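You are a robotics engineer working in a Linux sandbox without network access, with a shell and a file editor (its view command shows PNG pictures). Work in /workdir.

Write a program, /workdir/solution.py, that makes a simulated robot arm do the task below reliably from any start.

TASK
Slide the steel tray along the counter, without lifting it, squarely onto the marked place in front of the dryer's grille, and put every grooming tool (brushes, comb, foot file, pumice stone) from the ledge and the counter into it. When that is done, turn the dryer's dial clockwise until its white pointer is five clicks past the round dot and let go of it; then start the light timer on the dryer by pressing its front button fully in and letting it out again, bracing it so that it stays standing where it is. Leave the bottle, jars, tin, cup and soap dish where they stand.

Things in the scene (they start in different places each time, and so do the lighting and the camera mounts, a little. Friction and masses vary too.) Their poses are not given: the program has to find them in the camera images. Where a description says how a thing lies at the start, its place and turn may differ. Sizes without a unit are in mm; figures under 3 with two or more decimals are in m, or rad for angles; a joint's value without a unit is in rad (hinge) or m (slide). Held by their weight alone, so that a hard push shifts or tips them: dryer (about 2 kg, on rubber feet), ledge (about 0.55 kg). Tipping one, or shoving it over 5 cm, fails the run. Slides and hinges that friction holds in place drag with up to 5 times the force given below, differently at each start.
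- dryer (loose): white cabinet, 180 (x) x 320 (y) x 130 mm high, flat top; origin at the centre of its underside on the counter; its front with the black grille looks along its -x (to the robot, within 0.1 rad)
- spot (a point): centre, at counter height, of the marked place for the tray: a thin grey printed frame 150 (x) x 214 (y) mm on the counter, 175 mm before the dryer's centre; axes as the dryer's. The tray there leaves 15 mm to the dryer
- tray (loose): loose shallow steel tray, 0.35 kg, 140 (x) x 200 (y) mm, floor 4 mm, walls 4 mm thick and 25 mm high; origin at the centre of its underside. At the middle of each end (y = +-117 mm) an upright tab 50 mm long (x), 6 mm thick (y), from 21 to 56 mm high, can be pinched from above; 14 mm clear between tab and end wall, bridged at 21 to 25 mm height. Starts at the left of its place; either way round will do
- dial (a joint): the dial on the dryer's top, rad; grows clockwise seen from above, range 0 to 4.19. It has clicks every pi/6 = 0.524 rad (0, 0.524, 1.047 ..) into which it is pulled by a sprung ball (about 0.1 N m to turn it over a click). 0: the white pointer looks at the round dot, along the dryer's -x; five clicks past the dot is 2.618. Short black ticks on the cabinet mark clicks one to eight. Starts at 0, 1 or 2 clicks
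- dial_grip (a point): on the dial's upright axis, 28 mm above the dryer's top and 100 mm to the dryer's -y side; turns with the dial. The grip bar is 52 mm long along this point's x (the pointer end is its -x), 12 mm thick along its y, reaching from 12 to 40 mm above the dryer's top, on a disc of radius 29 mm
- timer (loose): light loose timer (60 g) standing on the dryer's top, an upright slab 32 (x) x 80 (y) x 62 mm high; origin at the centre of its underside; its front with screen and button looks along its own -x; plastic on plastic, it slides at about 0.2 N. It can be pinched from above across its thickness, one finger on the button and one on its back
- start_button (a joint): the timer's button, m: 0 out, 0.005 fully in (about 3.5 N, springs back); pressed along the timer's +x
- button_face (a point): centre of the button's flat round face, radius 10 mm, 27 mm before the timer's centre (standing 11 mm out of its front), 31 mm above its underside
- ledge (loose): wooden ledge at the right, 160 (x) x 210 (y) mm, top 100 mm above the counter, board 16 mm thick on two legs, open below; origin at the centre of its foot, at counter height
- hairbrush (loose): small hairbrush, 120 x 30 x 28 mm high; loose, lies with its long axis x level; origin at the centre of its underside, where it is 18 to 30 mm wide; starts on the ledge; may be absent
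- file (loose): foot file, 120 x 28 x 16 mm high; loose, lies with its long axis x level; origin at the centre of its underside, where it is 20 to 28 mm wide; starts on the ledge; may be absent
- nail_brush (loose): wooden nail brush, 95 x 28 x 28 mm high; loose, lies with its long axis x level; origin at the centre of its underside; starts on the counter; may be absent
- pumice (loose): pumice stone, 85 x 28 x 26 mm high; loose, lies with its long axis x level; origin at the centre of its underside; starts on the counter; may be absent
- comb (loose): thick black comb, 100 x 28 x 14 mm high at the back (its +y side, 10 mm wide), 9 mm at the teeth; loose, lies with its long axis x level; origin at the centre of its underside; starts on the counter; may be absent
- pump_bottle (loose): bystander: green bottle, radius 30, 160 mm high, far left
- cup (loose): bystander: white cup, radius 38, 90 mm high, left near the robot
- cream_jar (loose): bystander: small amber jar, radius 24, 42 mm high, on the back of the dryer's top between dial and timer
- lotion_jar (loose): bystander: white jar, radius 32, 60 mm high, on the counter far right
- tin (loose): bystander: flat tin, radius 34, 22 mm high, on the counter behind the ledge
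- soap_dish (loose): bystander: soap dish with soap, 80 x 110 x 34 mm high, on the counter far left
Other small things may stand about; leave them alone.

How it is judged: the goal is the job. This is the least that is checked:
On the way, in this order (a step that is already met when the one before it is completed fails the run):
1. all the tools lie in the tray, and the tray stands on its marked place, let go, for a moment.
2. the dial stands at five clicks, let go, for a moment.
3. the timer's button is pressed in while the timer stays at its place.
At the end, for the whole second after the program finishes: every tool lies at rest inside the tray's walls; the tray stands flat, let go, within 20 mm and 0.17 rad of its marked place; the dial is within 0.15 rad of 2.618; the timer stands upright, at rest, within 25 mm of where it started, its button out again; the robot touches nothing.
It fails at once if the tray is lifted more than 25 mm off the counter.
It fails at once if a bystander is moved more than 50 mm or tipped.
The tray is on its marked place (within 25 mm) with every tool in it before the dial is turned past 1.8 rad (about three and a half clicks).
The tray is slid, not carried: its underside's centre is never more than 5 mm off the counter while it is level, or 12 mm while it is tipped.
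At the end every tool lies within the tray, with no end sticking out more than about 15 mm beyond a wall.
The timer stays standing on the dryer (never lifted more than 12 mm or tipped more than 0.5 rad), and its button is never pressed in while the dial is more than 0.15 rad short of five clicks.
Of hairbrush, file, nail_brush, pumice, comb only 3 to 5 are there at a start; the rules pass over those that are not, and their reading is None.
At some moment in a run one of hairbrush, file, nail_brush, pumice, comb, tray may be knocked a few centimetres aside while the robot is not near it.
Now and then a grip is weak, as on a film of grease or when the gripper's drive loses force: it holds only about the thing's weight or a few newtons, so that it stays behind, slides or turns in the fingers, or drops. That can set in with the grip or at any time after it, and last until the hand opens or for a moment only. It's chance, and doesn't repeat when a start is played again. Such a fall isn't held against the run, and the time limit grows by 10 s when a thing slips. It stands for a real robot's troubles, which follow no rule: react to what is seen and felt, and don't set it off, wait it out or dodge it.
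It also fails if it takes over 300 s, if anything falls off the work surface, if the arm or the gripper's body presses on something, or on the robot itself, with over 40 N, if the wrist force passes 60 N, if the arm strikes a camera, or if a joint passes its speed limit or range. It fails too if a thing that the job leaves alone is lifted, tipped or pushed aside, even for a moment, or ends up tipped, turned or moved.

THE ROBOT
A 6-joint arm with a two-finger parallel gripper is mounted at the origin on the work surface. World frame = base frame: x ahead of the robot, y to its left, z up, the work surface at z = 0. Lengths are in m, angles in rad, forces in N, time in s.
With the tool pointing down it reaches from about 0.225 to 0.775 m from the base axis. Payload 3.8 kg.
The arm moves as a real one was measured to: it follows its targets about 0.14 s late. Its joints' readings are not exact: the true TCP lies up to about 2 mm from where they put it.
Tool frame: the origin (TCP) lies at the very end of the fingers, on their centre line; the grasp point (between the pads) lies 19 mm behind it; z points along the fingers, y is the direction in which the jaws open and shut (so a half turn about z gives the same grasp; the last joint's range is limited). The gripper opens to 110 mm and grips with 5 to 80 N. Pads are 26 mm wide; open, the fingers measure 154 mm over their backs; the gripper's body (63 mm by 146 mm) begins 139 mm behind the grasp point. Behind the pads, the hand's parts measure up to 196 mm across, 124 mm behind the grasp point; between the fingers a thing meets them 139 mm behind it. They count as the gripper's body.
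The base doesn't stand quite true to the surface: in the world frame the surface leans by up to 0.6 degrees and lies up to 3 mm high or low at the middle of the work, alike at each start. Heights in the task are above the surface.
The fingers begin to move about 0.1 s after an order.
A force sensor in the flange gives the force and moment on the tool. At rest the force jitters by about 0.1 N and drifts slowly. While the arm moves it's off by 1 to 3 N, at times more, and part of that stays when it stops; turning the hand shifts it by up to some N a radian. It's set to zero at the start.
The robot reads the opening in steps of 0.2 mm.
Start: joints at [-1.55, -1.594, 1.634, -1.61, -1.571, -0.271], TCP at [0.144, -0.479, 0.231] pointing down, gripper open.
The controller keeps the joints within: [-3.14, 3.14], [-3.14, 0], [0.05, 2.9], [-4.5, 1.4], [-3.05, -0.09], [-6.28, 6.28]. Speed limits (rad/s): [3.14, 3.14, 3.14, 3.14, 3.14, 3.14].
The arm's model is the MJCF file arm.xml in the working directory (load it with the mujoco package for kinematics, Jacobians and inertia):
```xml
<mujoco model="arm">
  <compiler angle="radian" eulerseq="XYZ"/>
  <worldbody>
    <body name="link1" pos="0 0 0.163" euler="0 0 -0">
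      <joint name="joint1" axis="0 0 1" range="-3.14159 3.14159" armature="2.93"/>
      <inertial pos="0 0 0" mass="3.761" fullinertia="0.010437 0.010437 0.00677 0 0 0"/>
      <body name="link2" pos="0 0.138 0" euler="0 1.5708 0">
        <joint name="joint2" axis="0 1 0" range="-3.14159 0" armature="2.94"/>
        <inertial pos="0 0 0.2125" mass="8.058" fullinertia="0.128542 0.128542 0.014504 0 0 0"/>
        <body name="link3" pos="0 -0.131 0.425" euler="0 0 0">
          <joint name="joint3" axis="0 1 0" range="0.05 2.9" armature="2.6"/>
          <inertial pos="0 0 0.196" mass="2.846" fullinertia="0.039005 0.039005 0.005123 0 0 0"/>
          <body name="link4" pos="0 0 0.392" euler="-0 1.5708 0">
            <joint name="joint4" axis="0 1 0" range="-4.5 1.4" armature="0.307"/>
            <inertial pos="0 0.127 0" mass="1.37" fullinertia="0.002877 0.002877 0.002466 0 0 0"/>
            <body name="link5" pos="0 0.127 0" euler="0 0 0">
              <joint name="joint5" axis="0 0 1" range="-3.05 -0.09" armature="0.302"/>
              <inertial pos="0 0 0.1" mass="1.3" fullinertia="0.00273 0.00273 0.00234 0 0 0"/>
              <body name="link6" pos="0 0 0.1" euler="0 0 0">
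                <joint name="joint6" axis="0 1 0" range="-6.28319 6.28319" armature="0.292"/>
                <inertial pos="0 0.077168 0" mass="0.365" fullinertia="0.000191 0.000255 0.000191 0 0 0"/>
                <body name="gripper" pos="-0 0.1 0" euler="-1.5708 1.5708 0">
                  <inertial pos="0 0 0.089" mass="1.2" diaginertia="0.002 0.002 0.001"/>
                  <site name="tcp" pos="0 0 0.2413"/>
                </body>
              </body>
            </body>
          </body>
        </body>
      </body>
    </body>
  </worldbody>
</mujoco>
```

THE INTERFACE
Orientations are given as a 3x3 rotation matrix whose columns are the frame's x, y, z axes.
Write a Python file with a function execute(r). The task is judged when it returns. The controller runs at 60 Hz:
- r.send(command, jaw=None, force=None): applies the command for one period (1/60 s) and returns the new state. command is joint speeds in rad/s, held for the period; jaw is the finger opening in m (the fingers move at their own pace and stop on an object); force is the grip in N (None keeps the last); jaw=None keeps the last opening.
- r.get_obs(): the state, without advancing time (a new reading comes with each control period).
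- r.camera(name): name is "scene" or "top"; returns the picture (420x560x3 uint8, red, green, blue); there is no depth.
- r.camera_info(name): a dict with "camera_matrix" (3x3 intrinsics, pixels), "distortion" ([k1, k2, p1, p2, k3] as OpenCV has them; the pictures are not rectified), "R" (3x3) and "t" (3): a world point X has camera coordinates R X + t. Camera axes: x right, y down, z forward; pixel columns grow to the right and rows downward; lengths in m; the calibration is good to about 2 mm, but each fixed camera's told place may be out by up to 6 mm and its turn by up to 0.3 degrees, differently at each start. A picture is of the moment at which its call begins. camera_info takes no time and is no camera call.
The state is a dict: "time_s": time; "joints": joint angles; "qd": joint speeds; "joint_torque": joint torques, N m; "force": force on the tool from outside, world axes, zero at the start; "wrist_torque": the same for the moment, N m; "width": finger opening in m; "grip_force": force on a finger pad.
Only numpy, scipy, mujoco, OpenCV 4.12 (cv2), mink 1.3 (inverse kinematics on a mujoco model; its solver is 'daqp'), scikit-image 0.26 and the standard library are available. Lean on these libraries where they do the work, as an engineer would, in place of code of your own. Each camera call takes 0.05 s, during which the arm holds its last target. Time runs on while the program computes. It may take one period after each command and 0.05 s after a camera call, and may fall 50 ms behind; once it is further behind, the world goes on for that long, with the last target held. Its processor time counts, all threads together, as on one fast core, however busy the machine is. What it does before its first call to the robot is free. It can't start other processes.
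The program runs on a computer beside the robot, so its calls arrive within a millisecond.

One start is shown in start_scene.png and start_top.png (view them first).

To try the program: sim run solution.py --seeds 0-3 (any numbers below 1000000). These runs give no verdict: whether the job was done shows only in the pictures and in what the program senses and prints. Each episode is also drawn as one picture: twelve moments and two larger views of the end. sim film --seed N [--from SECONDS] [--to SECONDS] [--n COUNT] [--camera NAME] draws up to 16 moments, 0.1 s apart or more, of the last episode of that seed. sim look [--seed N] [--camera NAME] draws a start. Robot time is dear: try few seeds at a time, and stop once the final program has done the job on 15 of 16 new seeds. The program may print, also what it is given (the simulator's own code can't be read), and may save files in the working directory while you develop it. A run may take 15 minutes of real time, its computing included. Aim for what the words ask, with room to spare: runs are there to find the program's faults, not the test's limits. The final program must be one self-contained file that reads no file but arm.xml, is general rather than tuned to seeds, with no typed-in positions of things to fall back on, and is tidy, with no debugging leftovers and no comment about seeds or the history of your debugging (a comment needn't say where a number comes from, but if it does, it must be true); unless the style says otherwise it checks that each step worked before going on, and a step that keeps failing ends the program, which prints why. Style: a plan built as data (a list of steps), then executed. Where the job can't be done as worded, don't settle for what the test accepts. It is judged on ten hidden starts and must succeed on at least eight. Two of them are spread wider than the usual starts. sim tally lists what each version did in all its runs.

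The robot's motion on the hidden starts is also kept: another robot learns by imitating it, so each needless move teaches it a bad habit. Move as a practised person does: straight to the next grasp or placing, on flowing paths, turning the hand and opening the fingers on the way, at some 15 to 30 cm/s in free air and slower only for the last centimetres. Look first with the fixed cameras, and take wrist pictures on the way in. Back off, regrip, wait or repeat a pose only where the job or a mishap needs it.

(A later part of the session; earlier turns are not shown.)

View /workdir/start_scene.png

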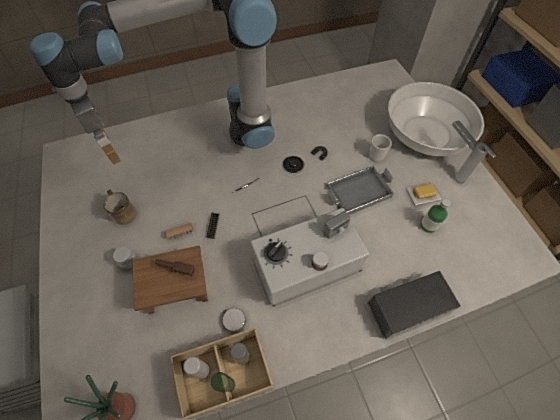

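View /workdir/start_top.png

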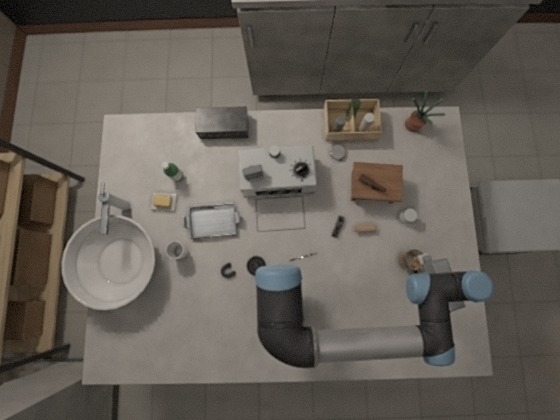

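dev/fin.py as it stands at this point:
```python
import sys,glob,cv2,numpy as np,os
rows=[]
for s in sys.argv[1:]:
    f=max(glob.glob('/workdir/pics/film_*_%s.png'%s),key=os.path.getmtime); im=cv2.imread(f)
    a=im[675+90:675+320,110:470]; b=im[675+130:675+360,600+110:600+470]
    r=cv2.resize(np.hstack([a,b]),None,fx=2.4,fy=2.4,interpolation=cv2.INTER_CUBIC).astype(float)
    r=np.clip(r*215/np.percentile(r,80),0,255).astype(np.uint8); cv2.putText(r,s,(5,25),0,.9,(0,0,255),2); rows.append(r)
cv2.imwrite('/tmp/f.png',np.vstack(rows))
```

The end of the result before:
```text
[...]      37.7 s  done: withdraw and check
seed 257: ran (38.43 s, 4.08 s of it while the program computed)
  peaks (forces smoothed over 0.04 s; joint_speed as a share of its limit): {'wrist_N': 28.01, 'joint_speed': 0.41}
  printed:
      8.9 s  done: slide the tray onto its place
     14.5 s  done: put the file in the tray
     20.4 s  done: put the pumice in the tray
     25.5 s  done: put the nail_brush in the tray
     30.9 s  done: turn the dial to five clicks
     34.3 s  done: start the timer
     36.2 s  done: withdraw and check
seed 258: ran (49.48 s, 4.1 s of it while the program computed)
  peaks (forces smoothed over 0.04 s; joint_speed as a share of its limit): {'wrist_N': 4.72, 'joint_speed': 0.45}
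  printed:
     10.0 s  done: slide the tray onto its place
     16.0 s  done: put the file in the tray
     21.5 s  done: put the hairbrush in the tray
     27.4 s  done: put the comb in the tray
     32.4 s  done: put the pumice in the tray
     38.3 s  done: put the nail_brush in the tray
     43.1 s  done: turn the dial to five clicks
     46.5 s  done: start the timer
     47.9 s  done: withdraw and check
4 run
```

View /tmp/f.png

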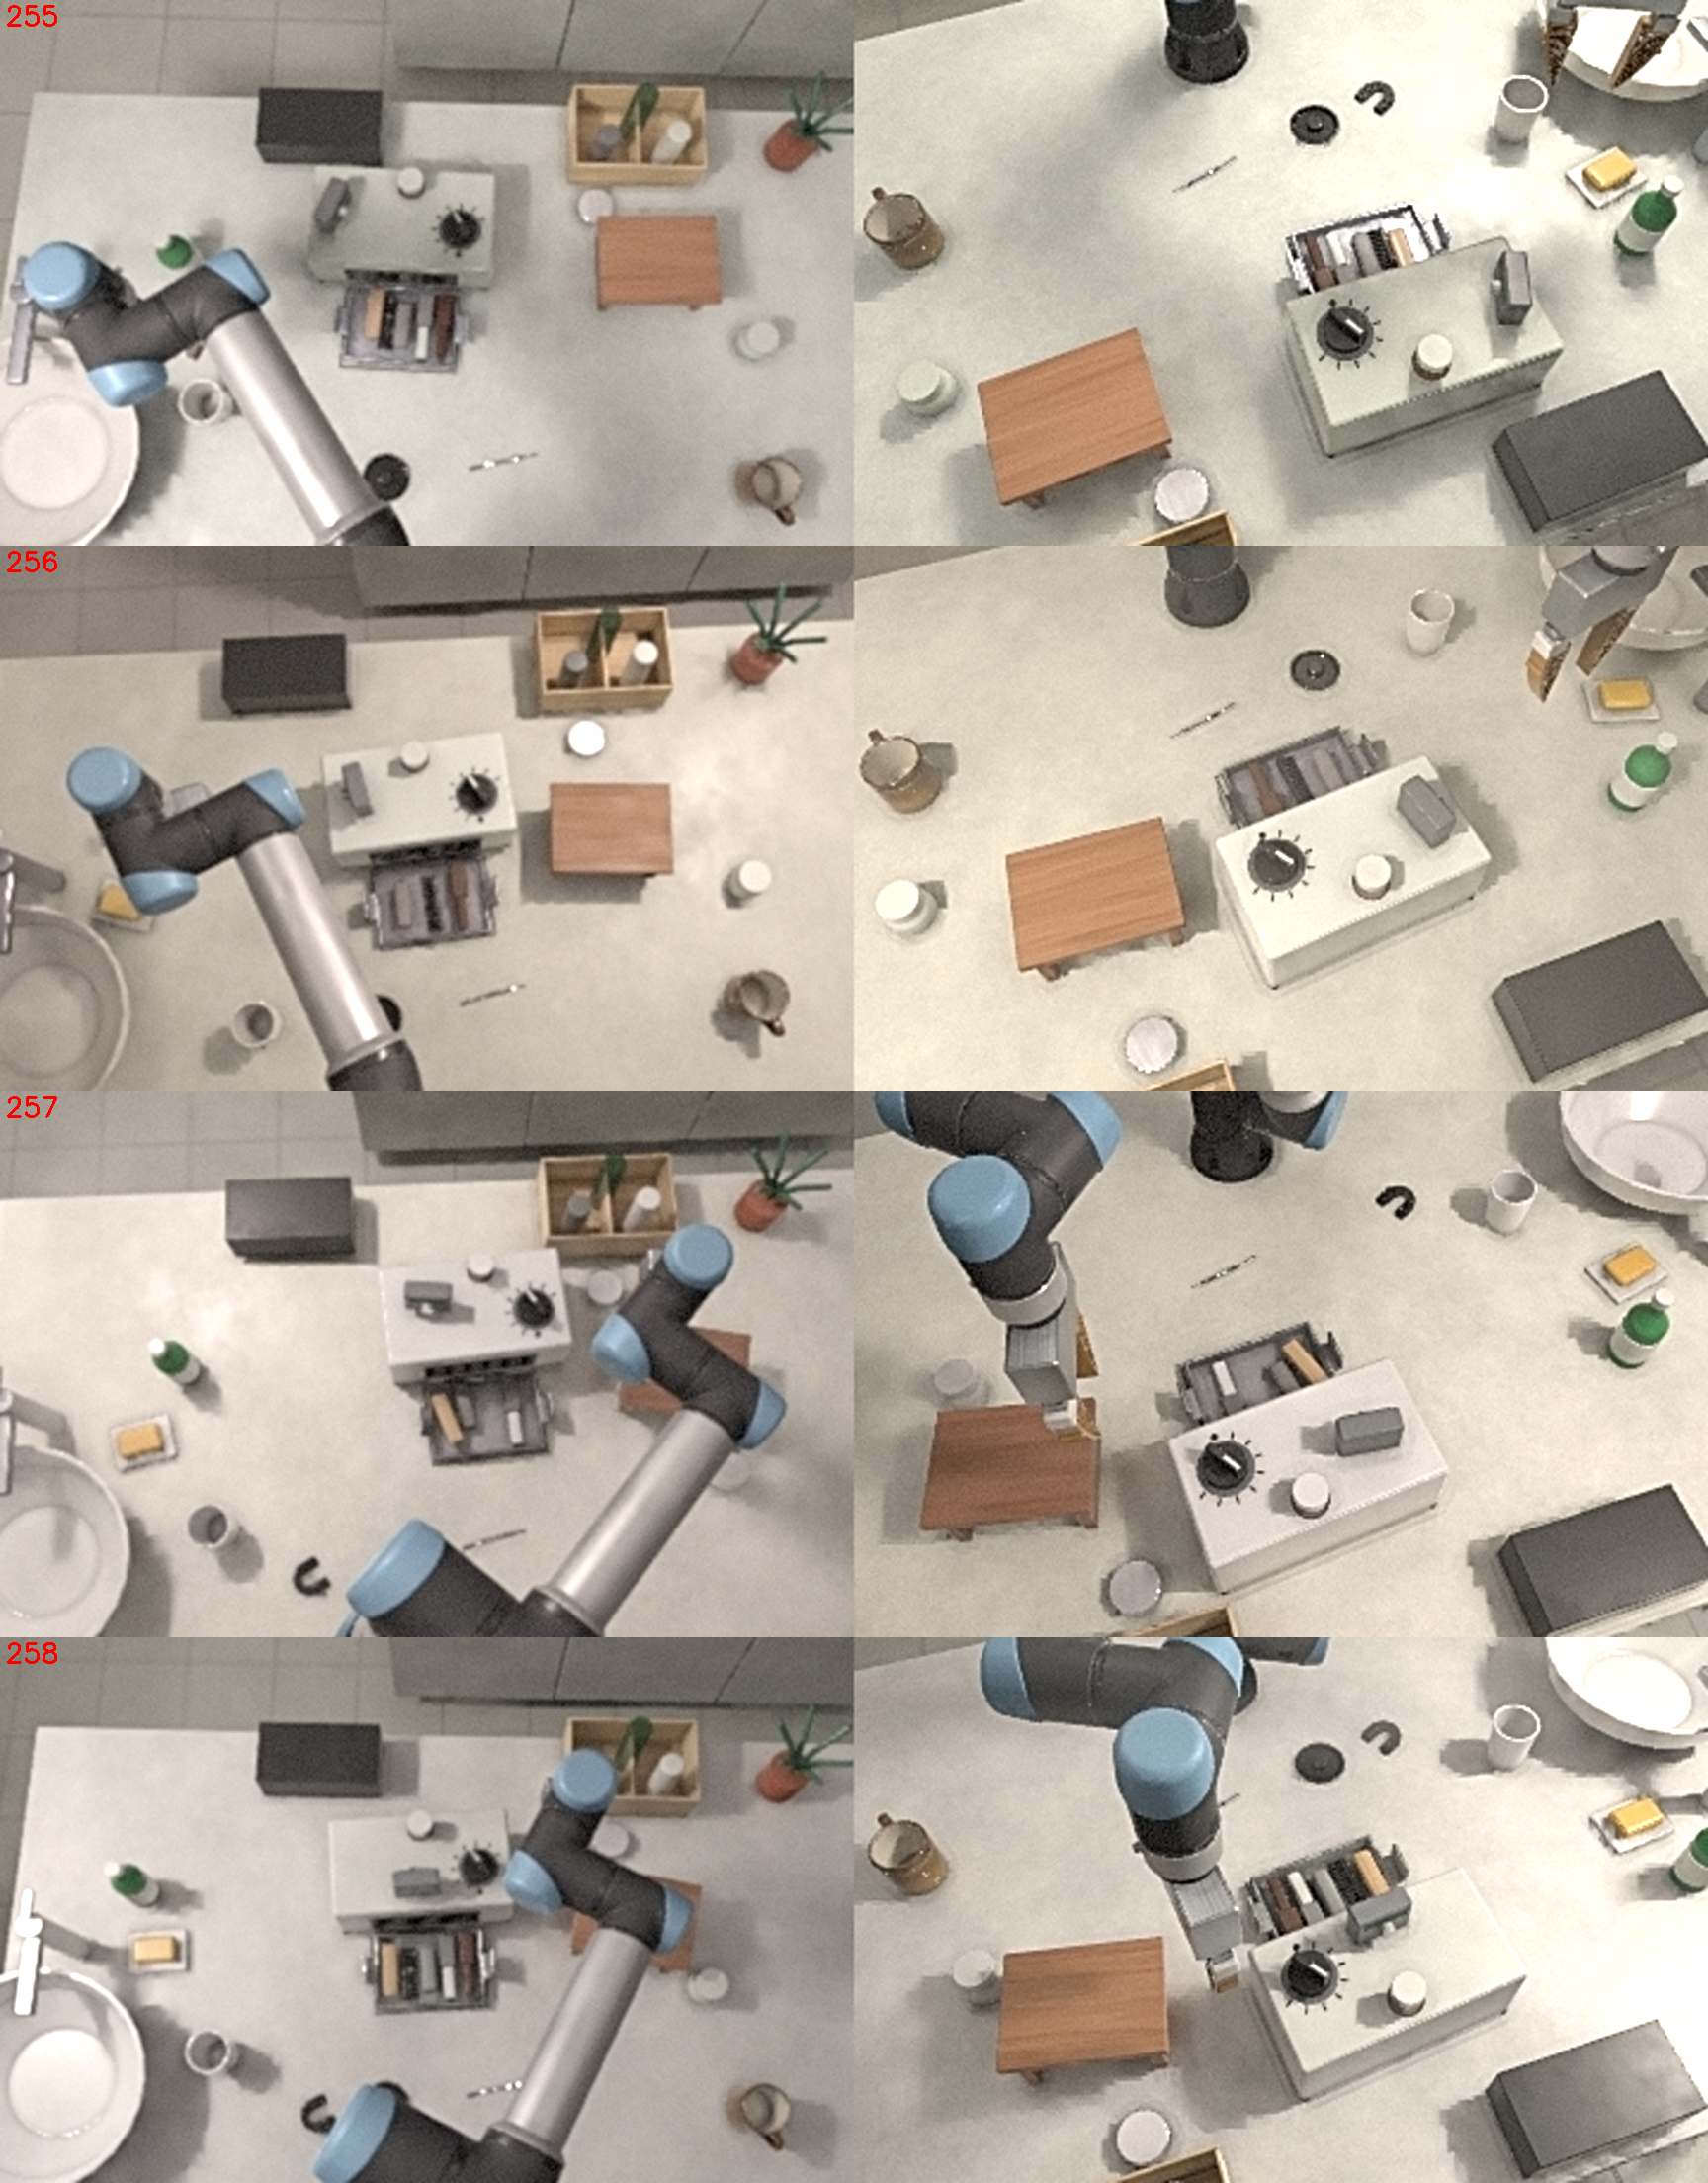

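```bash
cd /workdir; for i in $(seq 100); do grep -q '^4 run' /tmp/b2.txt && break; sleep 2; done; (timeout 200 sim run solution.py --seeds 263-266 > /tmp/b3.txt 2>&1 &); grep -v drawn /tmp/b2.txt; timeout 20 python dev/fin.py 259 260 261 262
```

View /tmp/f.png

```text
seed 259: ran (62.1 s, 10.15 s of it while the program computed)
  peaks (forces smoothed over 0.04 s; joint_speed as a share of its limit): {'wrist_N': 5.07, 'joint_speed': 0.46}
  printed:
     10.4 s  done: slide the tray onto its place
     13.9 s  could not put the file in the tray: the tool slipped out of the fingers
     18.7 s  done: put the file in the tray
     26.1 s  done: put the hairbrush in the tray
     32.2 s  done: put the comb in the tray
     38.5 s  done: put the pumice in the tray
     45.2 s  done: put the nail_brush in the tray
     45.2 s  could not turn the dial to five clicks: the tray is not ready
     49.1 s  done: put the hairbrush in the tray
     53.7 s  done: turn the dial to five clicks
     57.8 s  done: start the timer
     59.6 s  done: withdraw and check
seed 260: ran (53.48 s, 3.65 s of it while the program computed)
  peaks (forces smoothed over 0.04 s; joint_speed as a share of its limit): {'wrist_N': 8.79, 'joint_speed': 0.48}
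  printed:
      9.3 s  done: slide the tray onto its place
     16.0 s  done: put the file in the tray
     22.4 s  done: put the hairbrush in the tray
     28.3 s  done: put the comb in the tray
     34.8 s  done: put the pumice in the tray
     40.3 s  done: put the nail_brush in the tray
     45.4 s  done: turn the dial to five clicks
     49.7 s  done: start the timer
     51.8 s  done: withdraw and check
seed 261: ran (39.38 s, 3.39 s of it while the program computed)
  peaks (forces smoothed over 0.04 s; joint_speed as a share of its limit): {'wrist_N': 4.64, 'joint_speed': 0.44}
  printed:
     10.0 s  done: slide the tray onto its place
     15.6 s  done: put the file in the tray
     21.9 s  done: put the hairbrush in the tray
     27.5 s  done: put the nail_brush in the tray
     32.4 s  done: turn the dial to five clicks
     36.2 s  done: start the timer
     37.9 s  done: withdraw and check
seed 262: ran (43.35 s, 7.4 s of it while the program computed)
  peaks (forces smoothed over 0.04 s; joint_speed as a share of its limit): {'wrist_N': 6.05, 'joint_speed': 0.45}
  printed:
      8.9 s  done: slide the tray onto its place
     14.2 s  done: put the file in the tray
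     15.9 s  could not put the hairbrush in the tray: the hairbrush seems to have moved
     26.0 s  done: put the hairbrush in the tray
     31.1 s  done: put the nail_brush in the tray
     35.8 s  done: turn the dial to five clicks
     40.1 s  done: start the timer
     41.9 s  done: withdraw and check
4 run
```

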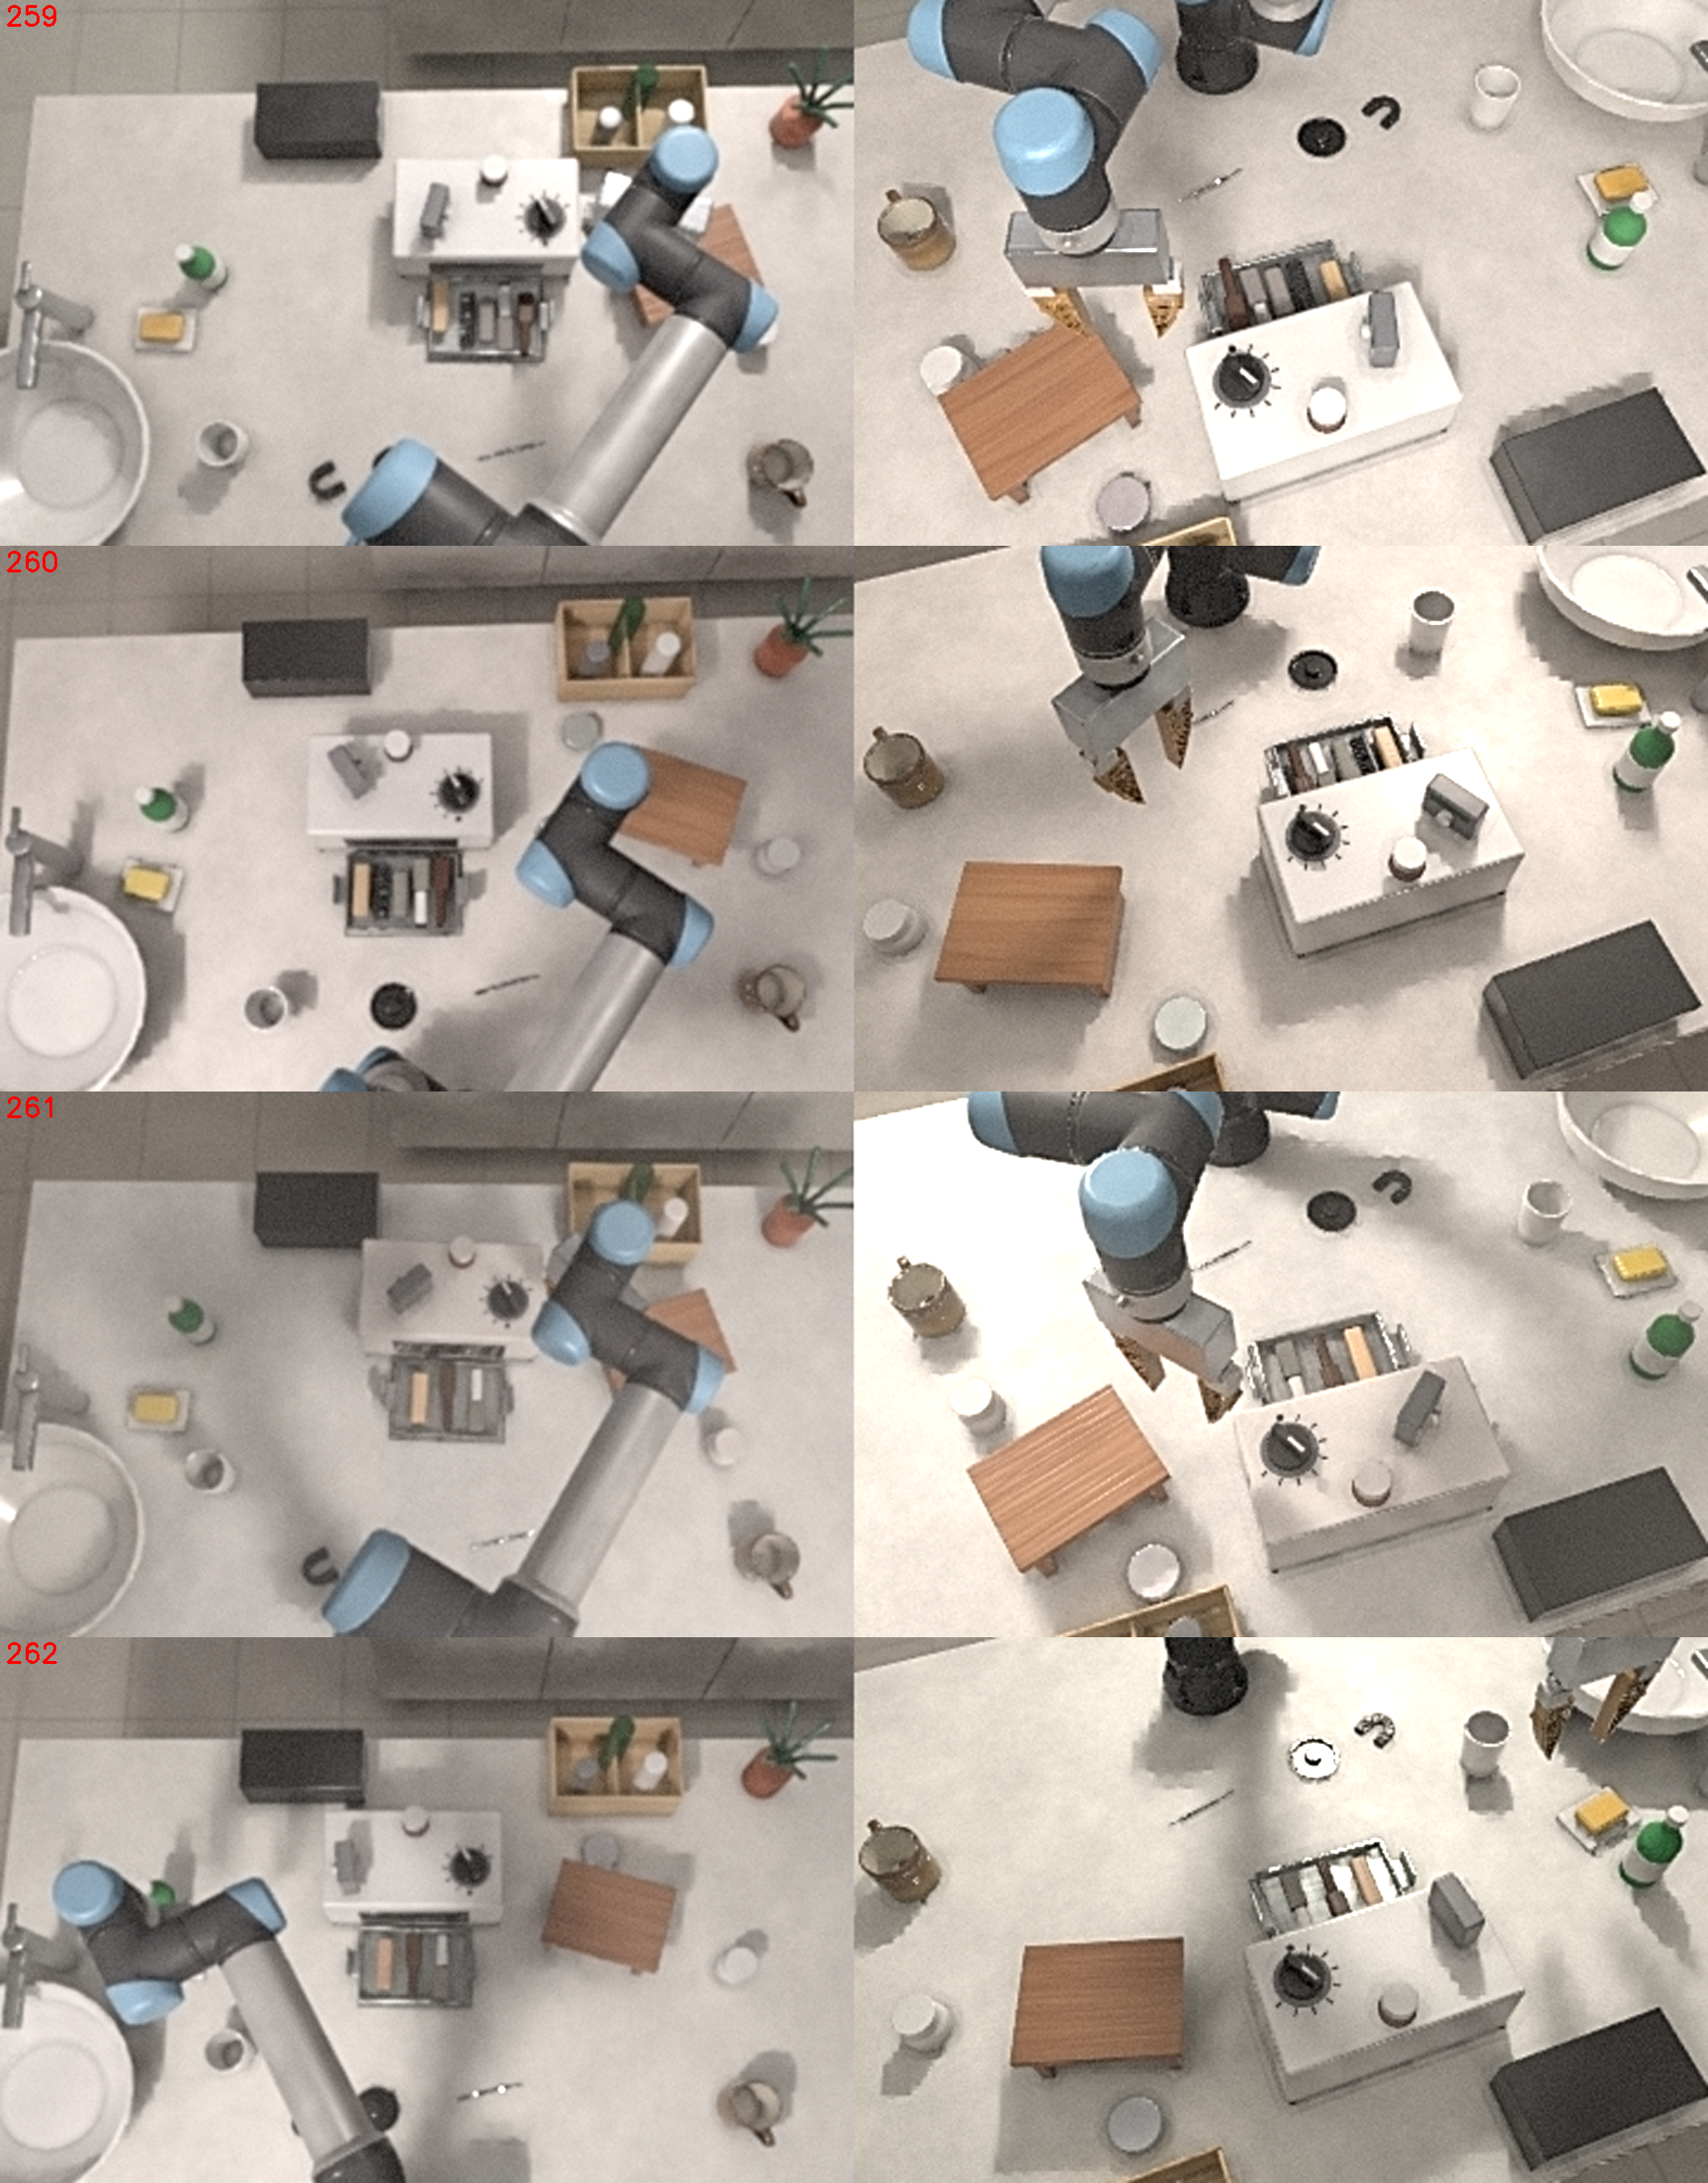

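```bash
cd /workdir; python -c "
import cv2,numpy as np
i=cv2.imread('/tmp/f.png'); a=i[245:395,400:590]; b=i[215:365,1195:1385]
cv2.imwrite('/tmp/z.png',cv2.resize(np.hstack([a,b]),None,fx=4,fy=4,interpolation=cv2.INTER_CUBIC))"
for i in $(seq 100); do grep -q '^4 run' /tmp/b3.txt && break; sleep 2; done; (timeout 180 sim run solution.py --seeds 267-269 > /tmp/b4.txt 2>&1 &); grep -v drawn /tmp/b3.txt; timeout 20 python dev/fin.py 263 264 265 266
```

View /tmp/z.png

View /tmp/f.png

```text
seed 263: ran (45.27 s, 5.97 s of it while the program computed)
  peaks (forces smoothed over 0.04 s; joint_speed as a share of its limit): {'wrist_N': 13.67, 'joint_speed': 0.47}
  printed:
     10.8 s  done: slide the tray onto its place
     16.0 s  done: put the file in the tray
     22.7 s  done: put the hairbrush in the tray
     29.6 s  done: put the pumice in the tray
     29.6 s  could not turn the dial to five clicks: the tray is not ready
     32.1 s  done: slide the tray onto its place
     37.1 s  done: turn the dial to five clicks
     41.4 s  done: start the timer
     43.5 s  done: withdraw and check
seed 264: ran (52.41 s, 5.42 s of it while the program computed)
  peaks (forces smoothed over 0.04 s; joint_speed as a share of its limit): {'wrist_N': 8.4, 'joint_speed': 0.41}
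  printed:
     10.2 s  done: slide the tray onto its place
     16.8 s  done: put the file in the tray
     23.1 s  done: put the hairbrush in the tray
     28.6 s  done: put the comb in the tray
     34.1 s  done: put the pumice in the tray
     40.5 s  done: put the nail_brush in the tray
     45.7 s  done: turn the dial to five clicks
     49.1 s  done: start the timer
     50.9 s  done: withdraw and check
seed 265: ran (45.39 s, 5.44 s of it while the program computed)
  peaks (forces smoothed over 0.04 s; joint_speed as a share of its limit): {'wrist_N': 6.75, 'joint_speed': 0.47}
  printed:
      9.9 s  done: slide the tray onto its place
     15.8 s  done: put the file in the tray
     21.2 s  done: put the hairbrush in the tray
     25.9 s  done: put the comb in the tray
     32.2 s  done: put the nail_brush in the tray
     37.2 s  done: turn the dial to five clicks
     41.7 s  done: start the timer
     43.5 s  done: withdraw and check
seed 266: ran (60.21 s, 10.94 s of it while the program computed)
  peaks (forces smoothed over 0.04 s; joint_speed as a share of its limit): {'wrist_N': 20.96, 'joint_speed': 0.45}
  printed:
     11.1 s  done: slide the tray onto its place
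     17.1 s  done: put the file in the tray
     24.8 s  done: put the hairbrush in the tray
     31.0 s  done: put the comb in the tray
     38.2 s  done: put the pumice in the tray
     45.9 s  done: put the nail_brush in the tray
     51.7 s  done: turn the dial to five clicks
     55.8 s  done: start the timer
     57.8 s  done: withdraw and check
4 run
```

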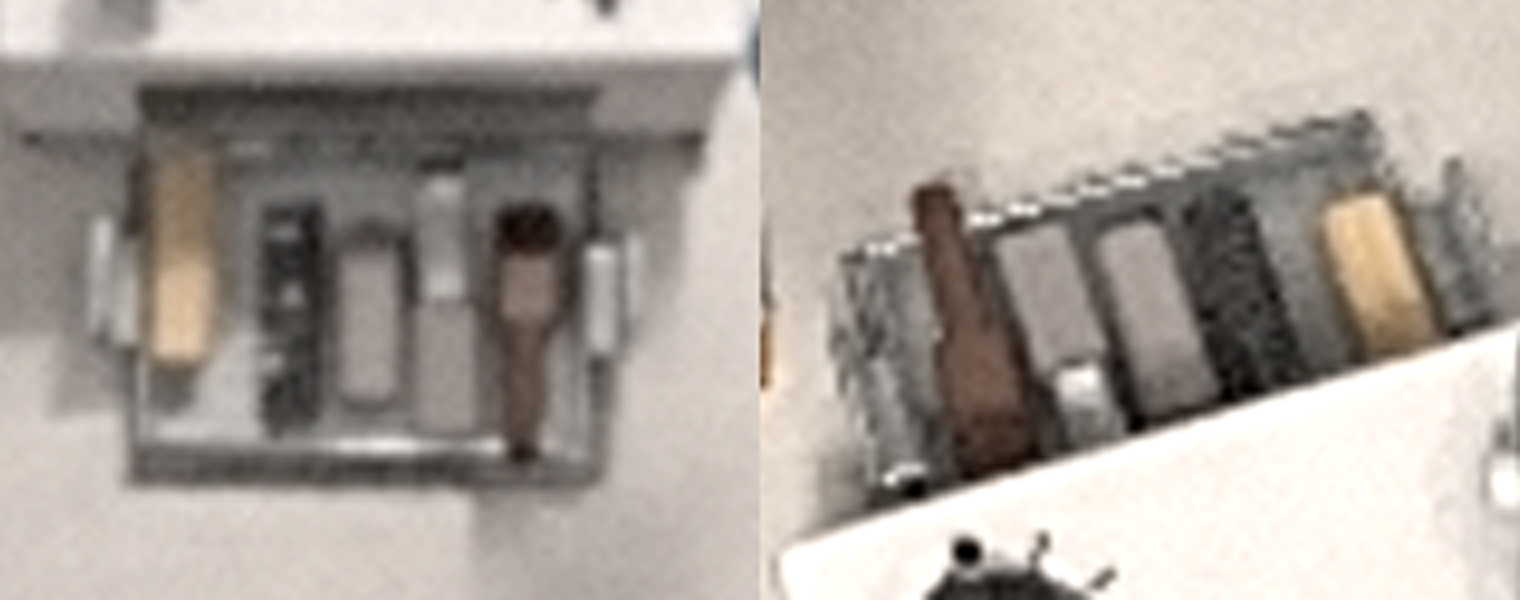

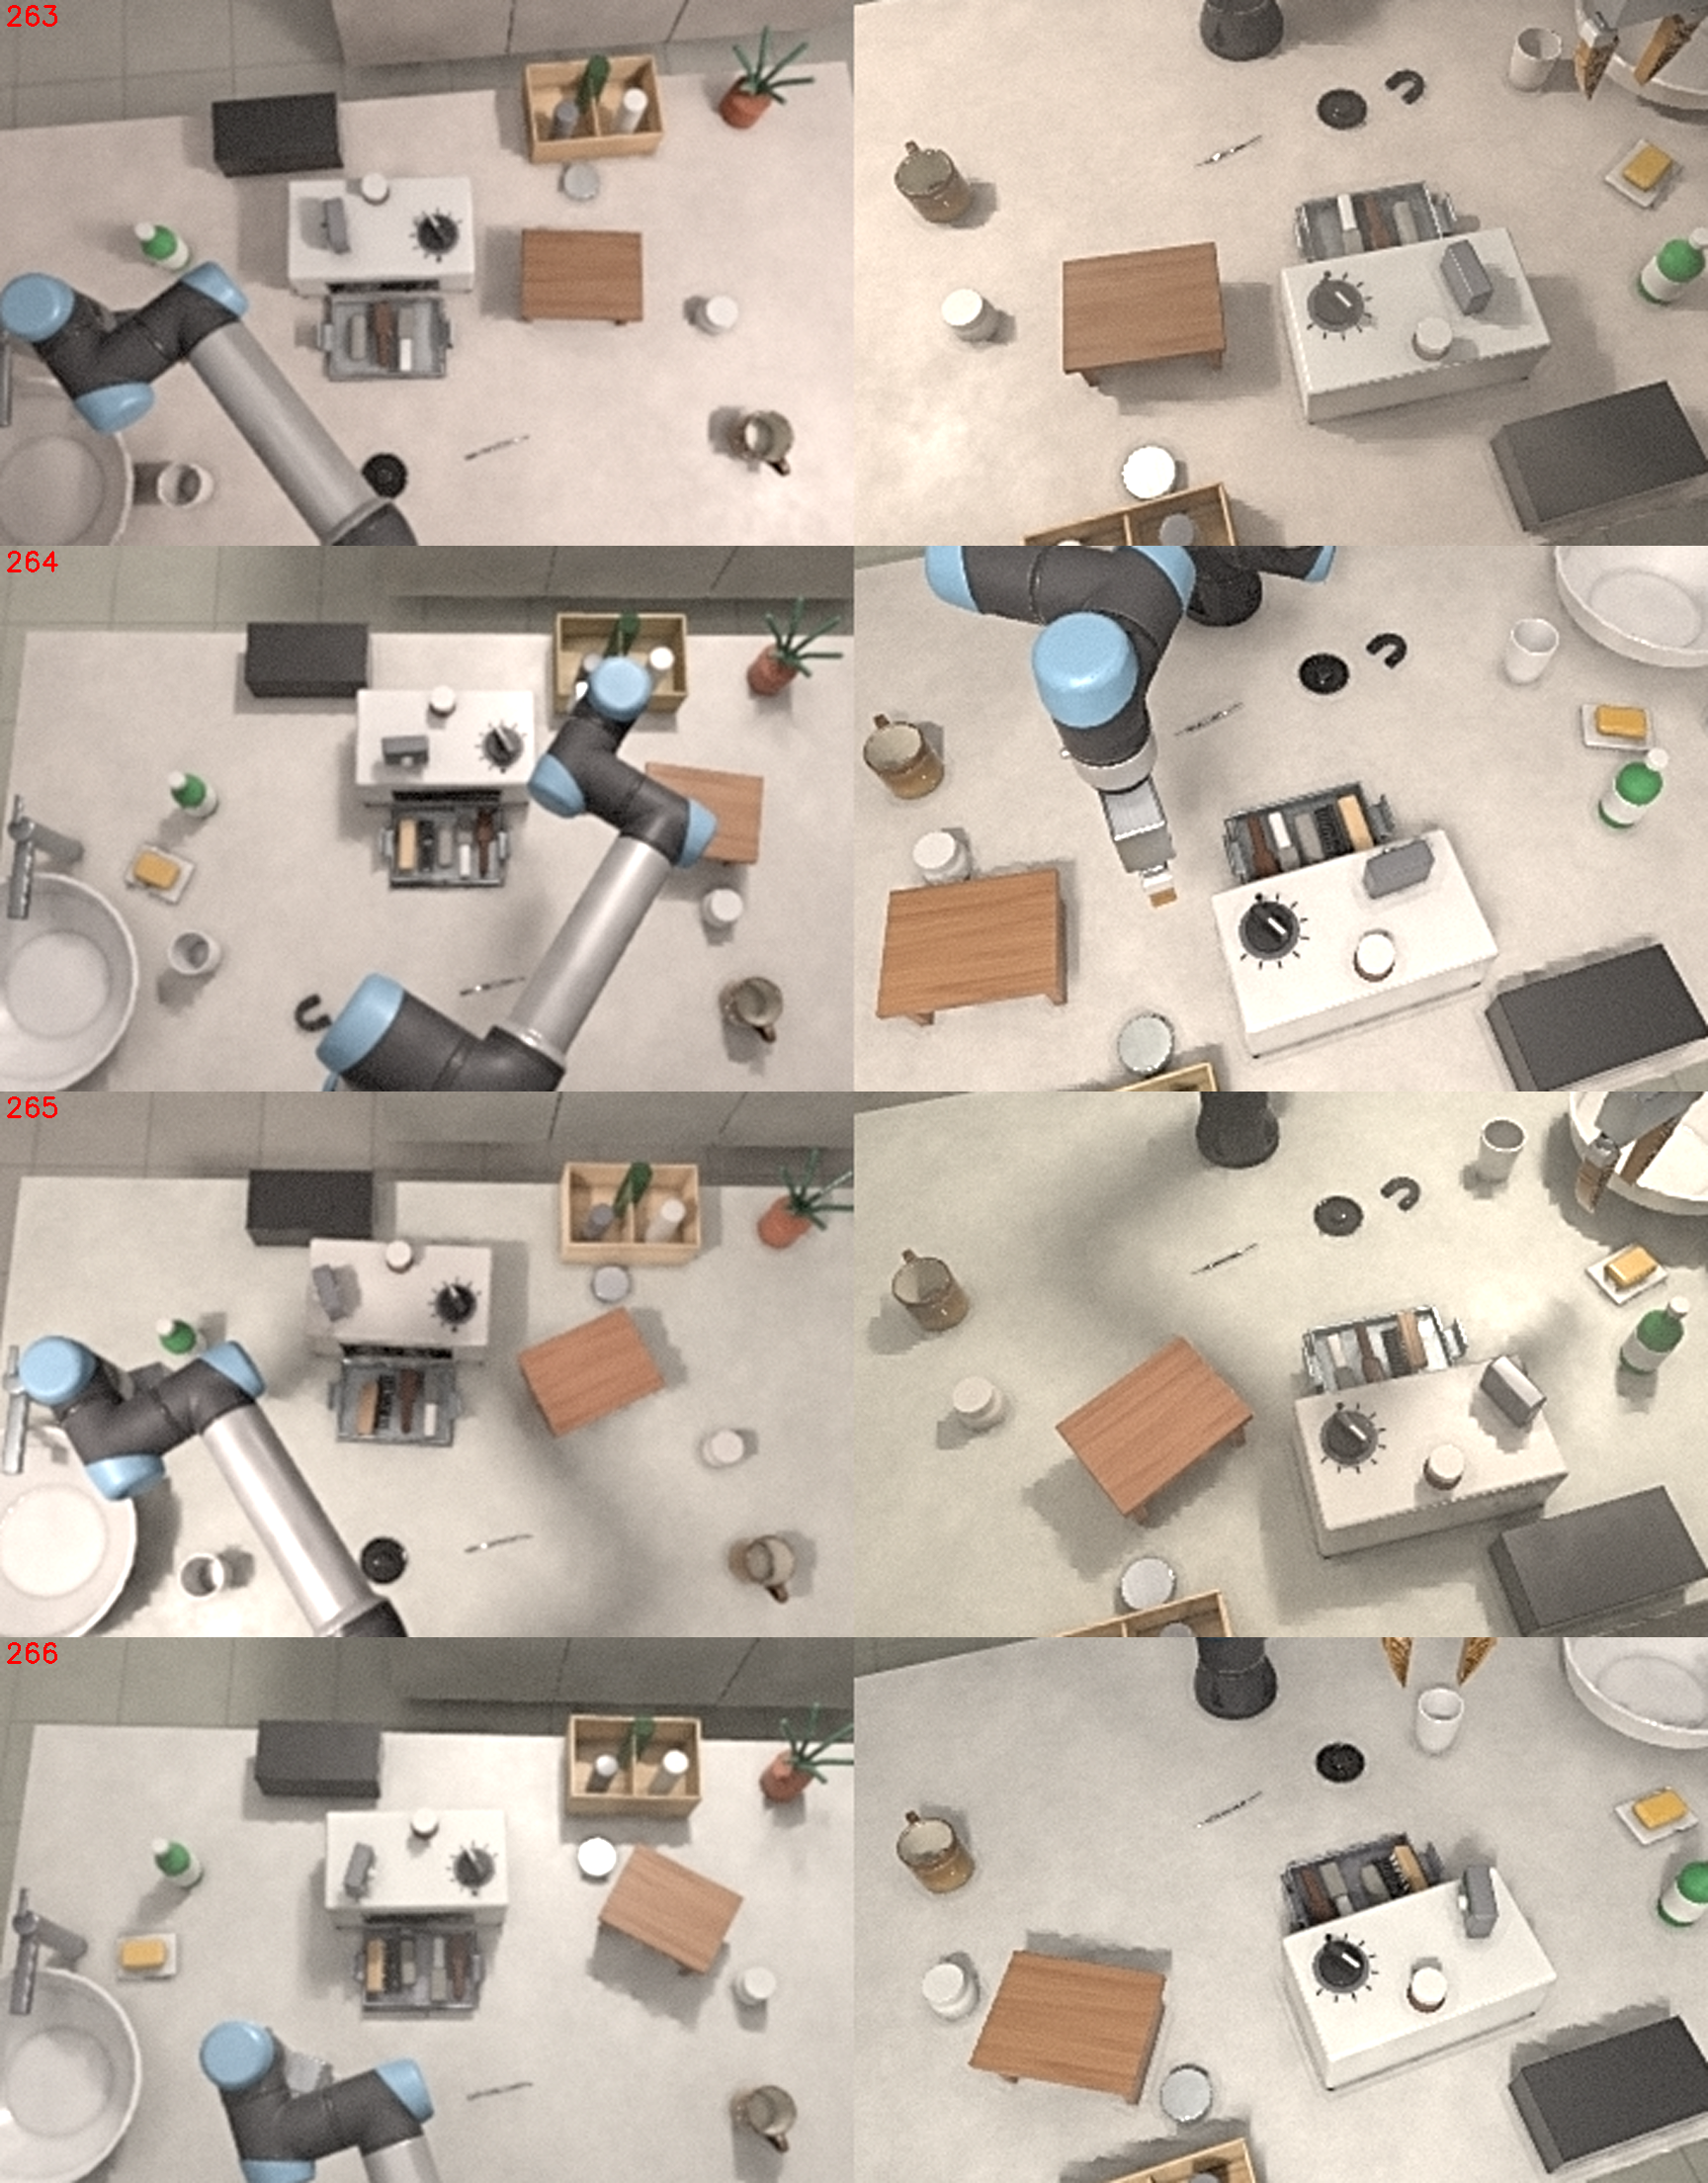

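```bash
cd /workdir; for i in $(seq 80); do grep -q '^3 run' /tmp/b4.txt && break; sleep 2; done; grep -v drawn /tmp/b4.txt; timeout 20 python dev/fin.py 267 268 269; cmp solution.py dev/sol_f.py && echo unchanged; grep -n -i -E 'seed|debug|pickle|open\(|TODO|print\(' solution.py; timeout 20 sim tally | tail -12
```

View /tmp/f.png

```text
seed 267: ran (43.68 s, 3.94 s of it while the program computed)
  peaks (forces smoothed over 0.04 s; joint_speed as a share of its limit): {'wrist_N': 4.07, 'joint_speed': 0.41}
  printed:
      9.2 s  done: slide the tray onto its place
     14.4 s  done: put the file in the tray
     20.3 s  done: put the hairbrush in the tray
     25.6 s  done: put the pumice in the tray
     32.2 s  done: put the nail_brush in the tray
     36.9 s  done: turn the dial to five clicks
     40.2 s  done: start the timer
     41.9 s  done: withdraw and check
seed 268: ran (44.93 s, 3.25 s of it while the program computed)
  peaks (forces smoothed over 0.04 s; joint_speed as a share of its limit): {'wrist_N': 8.65, 'joint_speed': 0.44}
  printed:
     10.1 s  done: put the nail_brush in the tray
     13.9 s  done: slide the tray onto its place
     20.8 s  done: put the hairbrush in the tray
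     27.1 s  done: put the comb in the tray
     33.4 s  done: put the pumice in the tray
     38.0 s  done: turn the dial to five clicks
     41.3 s  done: start the timer
     43.4 s  done: withdraw and check
seed 269: ran (45.46 s, 4.81 s of it while the program computed)
  peaks (forces smoothed over 0.04 s; joint_speed as a share of its limit): {'wrist_N': 8.14, 'joint_speed': 0.57}
  printed:
     11.0 s  done: slide the tray onto its place
     16.6 s  done: put the file in the tray
     21.3 s  done: put the comb in the tray
     27.4 s  done: put the pumice in the tray
     32.5 s  done: put the nail_brush in the tray
     37.8 s  done: turn the dial to five clicks
     42.0 s  done: start the timer
     44.0 s  done: withdraw and check
3 run
unchanged
1106:        print(f"The {name} is not seen outside the tray, so it is taken to lie among the others.")
1963:        print(f"Giving up before starting: {failure}.")
1972:            print(f"{job.arm.state['time_s']:5.1f} s  could not {step.label}: {failure}")
1974:                print(f"Giving up after {TRIES} tries to {step.label}.")
1978:            print(f"{job.arm.state['time_s']:5.1f} s  done: {step.label}")
version 2, dev/grab.py: 98 runs, on seeds 2-99; peak wrist force 0 N, highest fall 0 mm, largest shift of a thing to be left alone 0 mm
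version 3, dev/explore.py: 1 runs, on seeds 0; peak wrist force 31 N, highest fall 0 mm, largest shift of a thing to be left alone 0 mm
version 4, dev/explore.py: 1 runs, on seeds 0; peak wrist force 17 N, highest fall 0 mm, largest shift of a thing to be left alone 0 mm
version 5, dev/wrap.py: 5 runs, on seeds 0-4; peak wrist force 13 N, highest fall 0 mm, largest shift of a thing to be left alone 4 mm
version 6, dev/wrap.py: 24 runs, on seeds 100-106,204,206,208,211,228-229,241-242,252; peak wrist force 49 N, highest fall 2 mm, largest shift of a thing to be left alone 738 mm
version 7, solution.py: 12 runs, on seeds 200-211; peak wrist force 14 N, highest fall 1 mm, largest shift of a thing to be left alone 7 mm
version 8, dev/grab.py: 61 runs, on seeds 251,300-359; peak wrist force 0 N, highest fall 0 mm, largest shift of a thing to be left alone 0 mm
version 9, dev/wrapd.py: 6 runs, on seeds 208,211-212; peak wrist force 17 N, highest fall 124 mm, largest shift of a thing to be left alone 4 mm
version 10, solution.py: 12 runs, on seeds 220-231; peak wrist force 11 N, highest fall 24 mm, largest shift of a thing to be left alone 6 mm
version 11, solution.py: 4 runs, on seeds 240-243; peak wrist force 22 N, highest fall 0 mm, largest shift of a thing to be left alone 4 mm
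version 12, solution.py: 4 runs, on seeds 250-253; peak wrist force 11 N, highest fall 0 mm, largest shift of a thing to be left alone 6 mm
version 13, solution.py as it stands: 19 runs, on seeds 251-269; peak wrist force 28 N, highest fall 1 mm, largest shift of a thing to be left alone 6 mm
```

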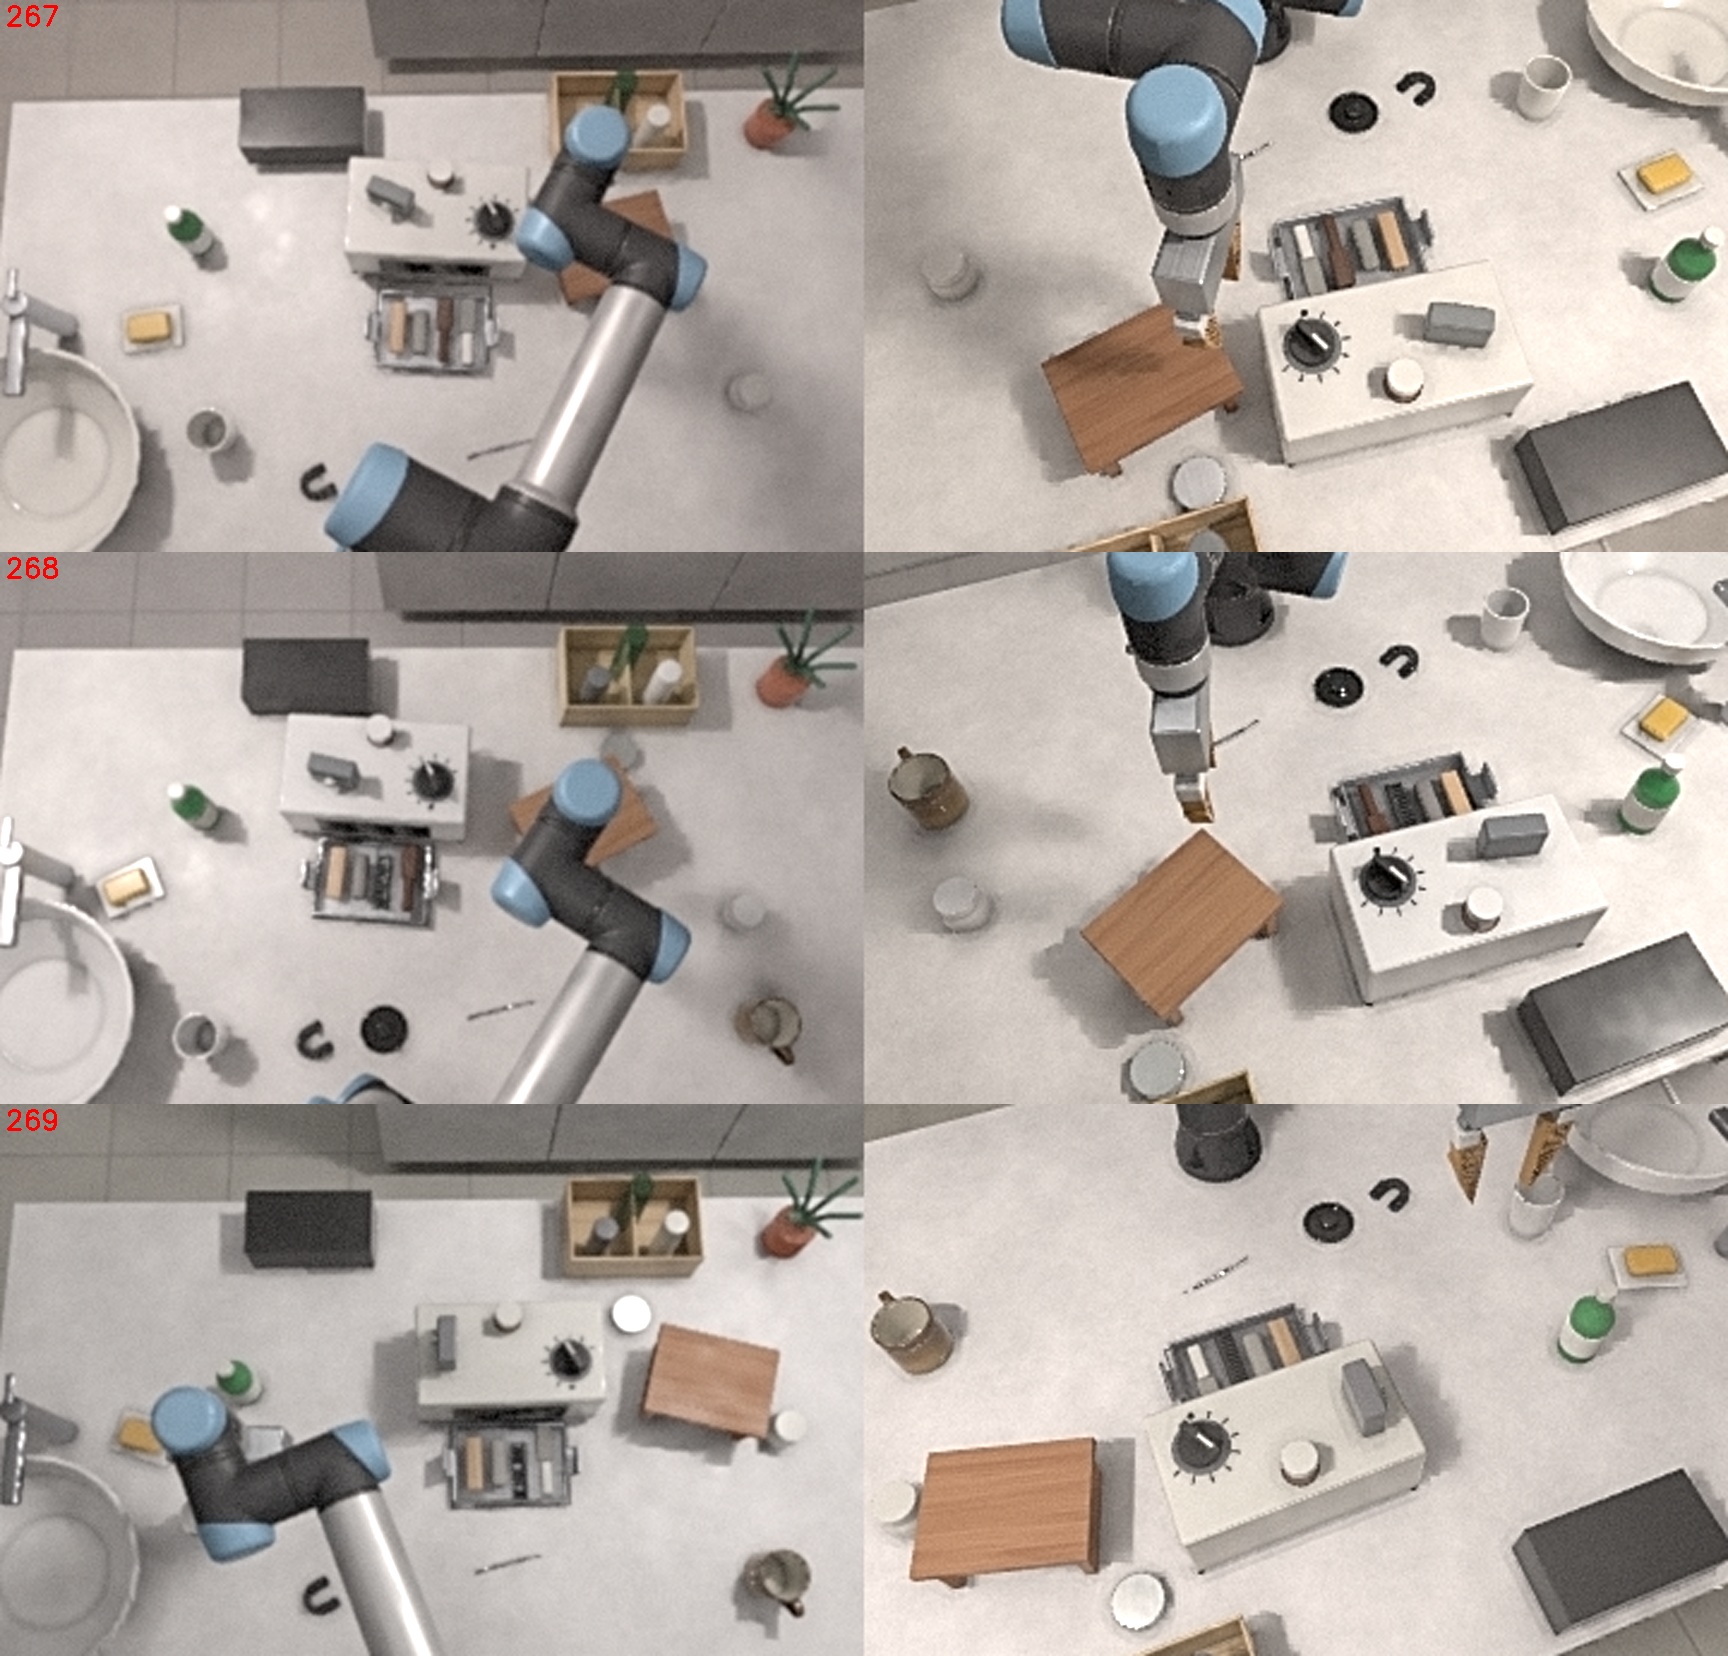

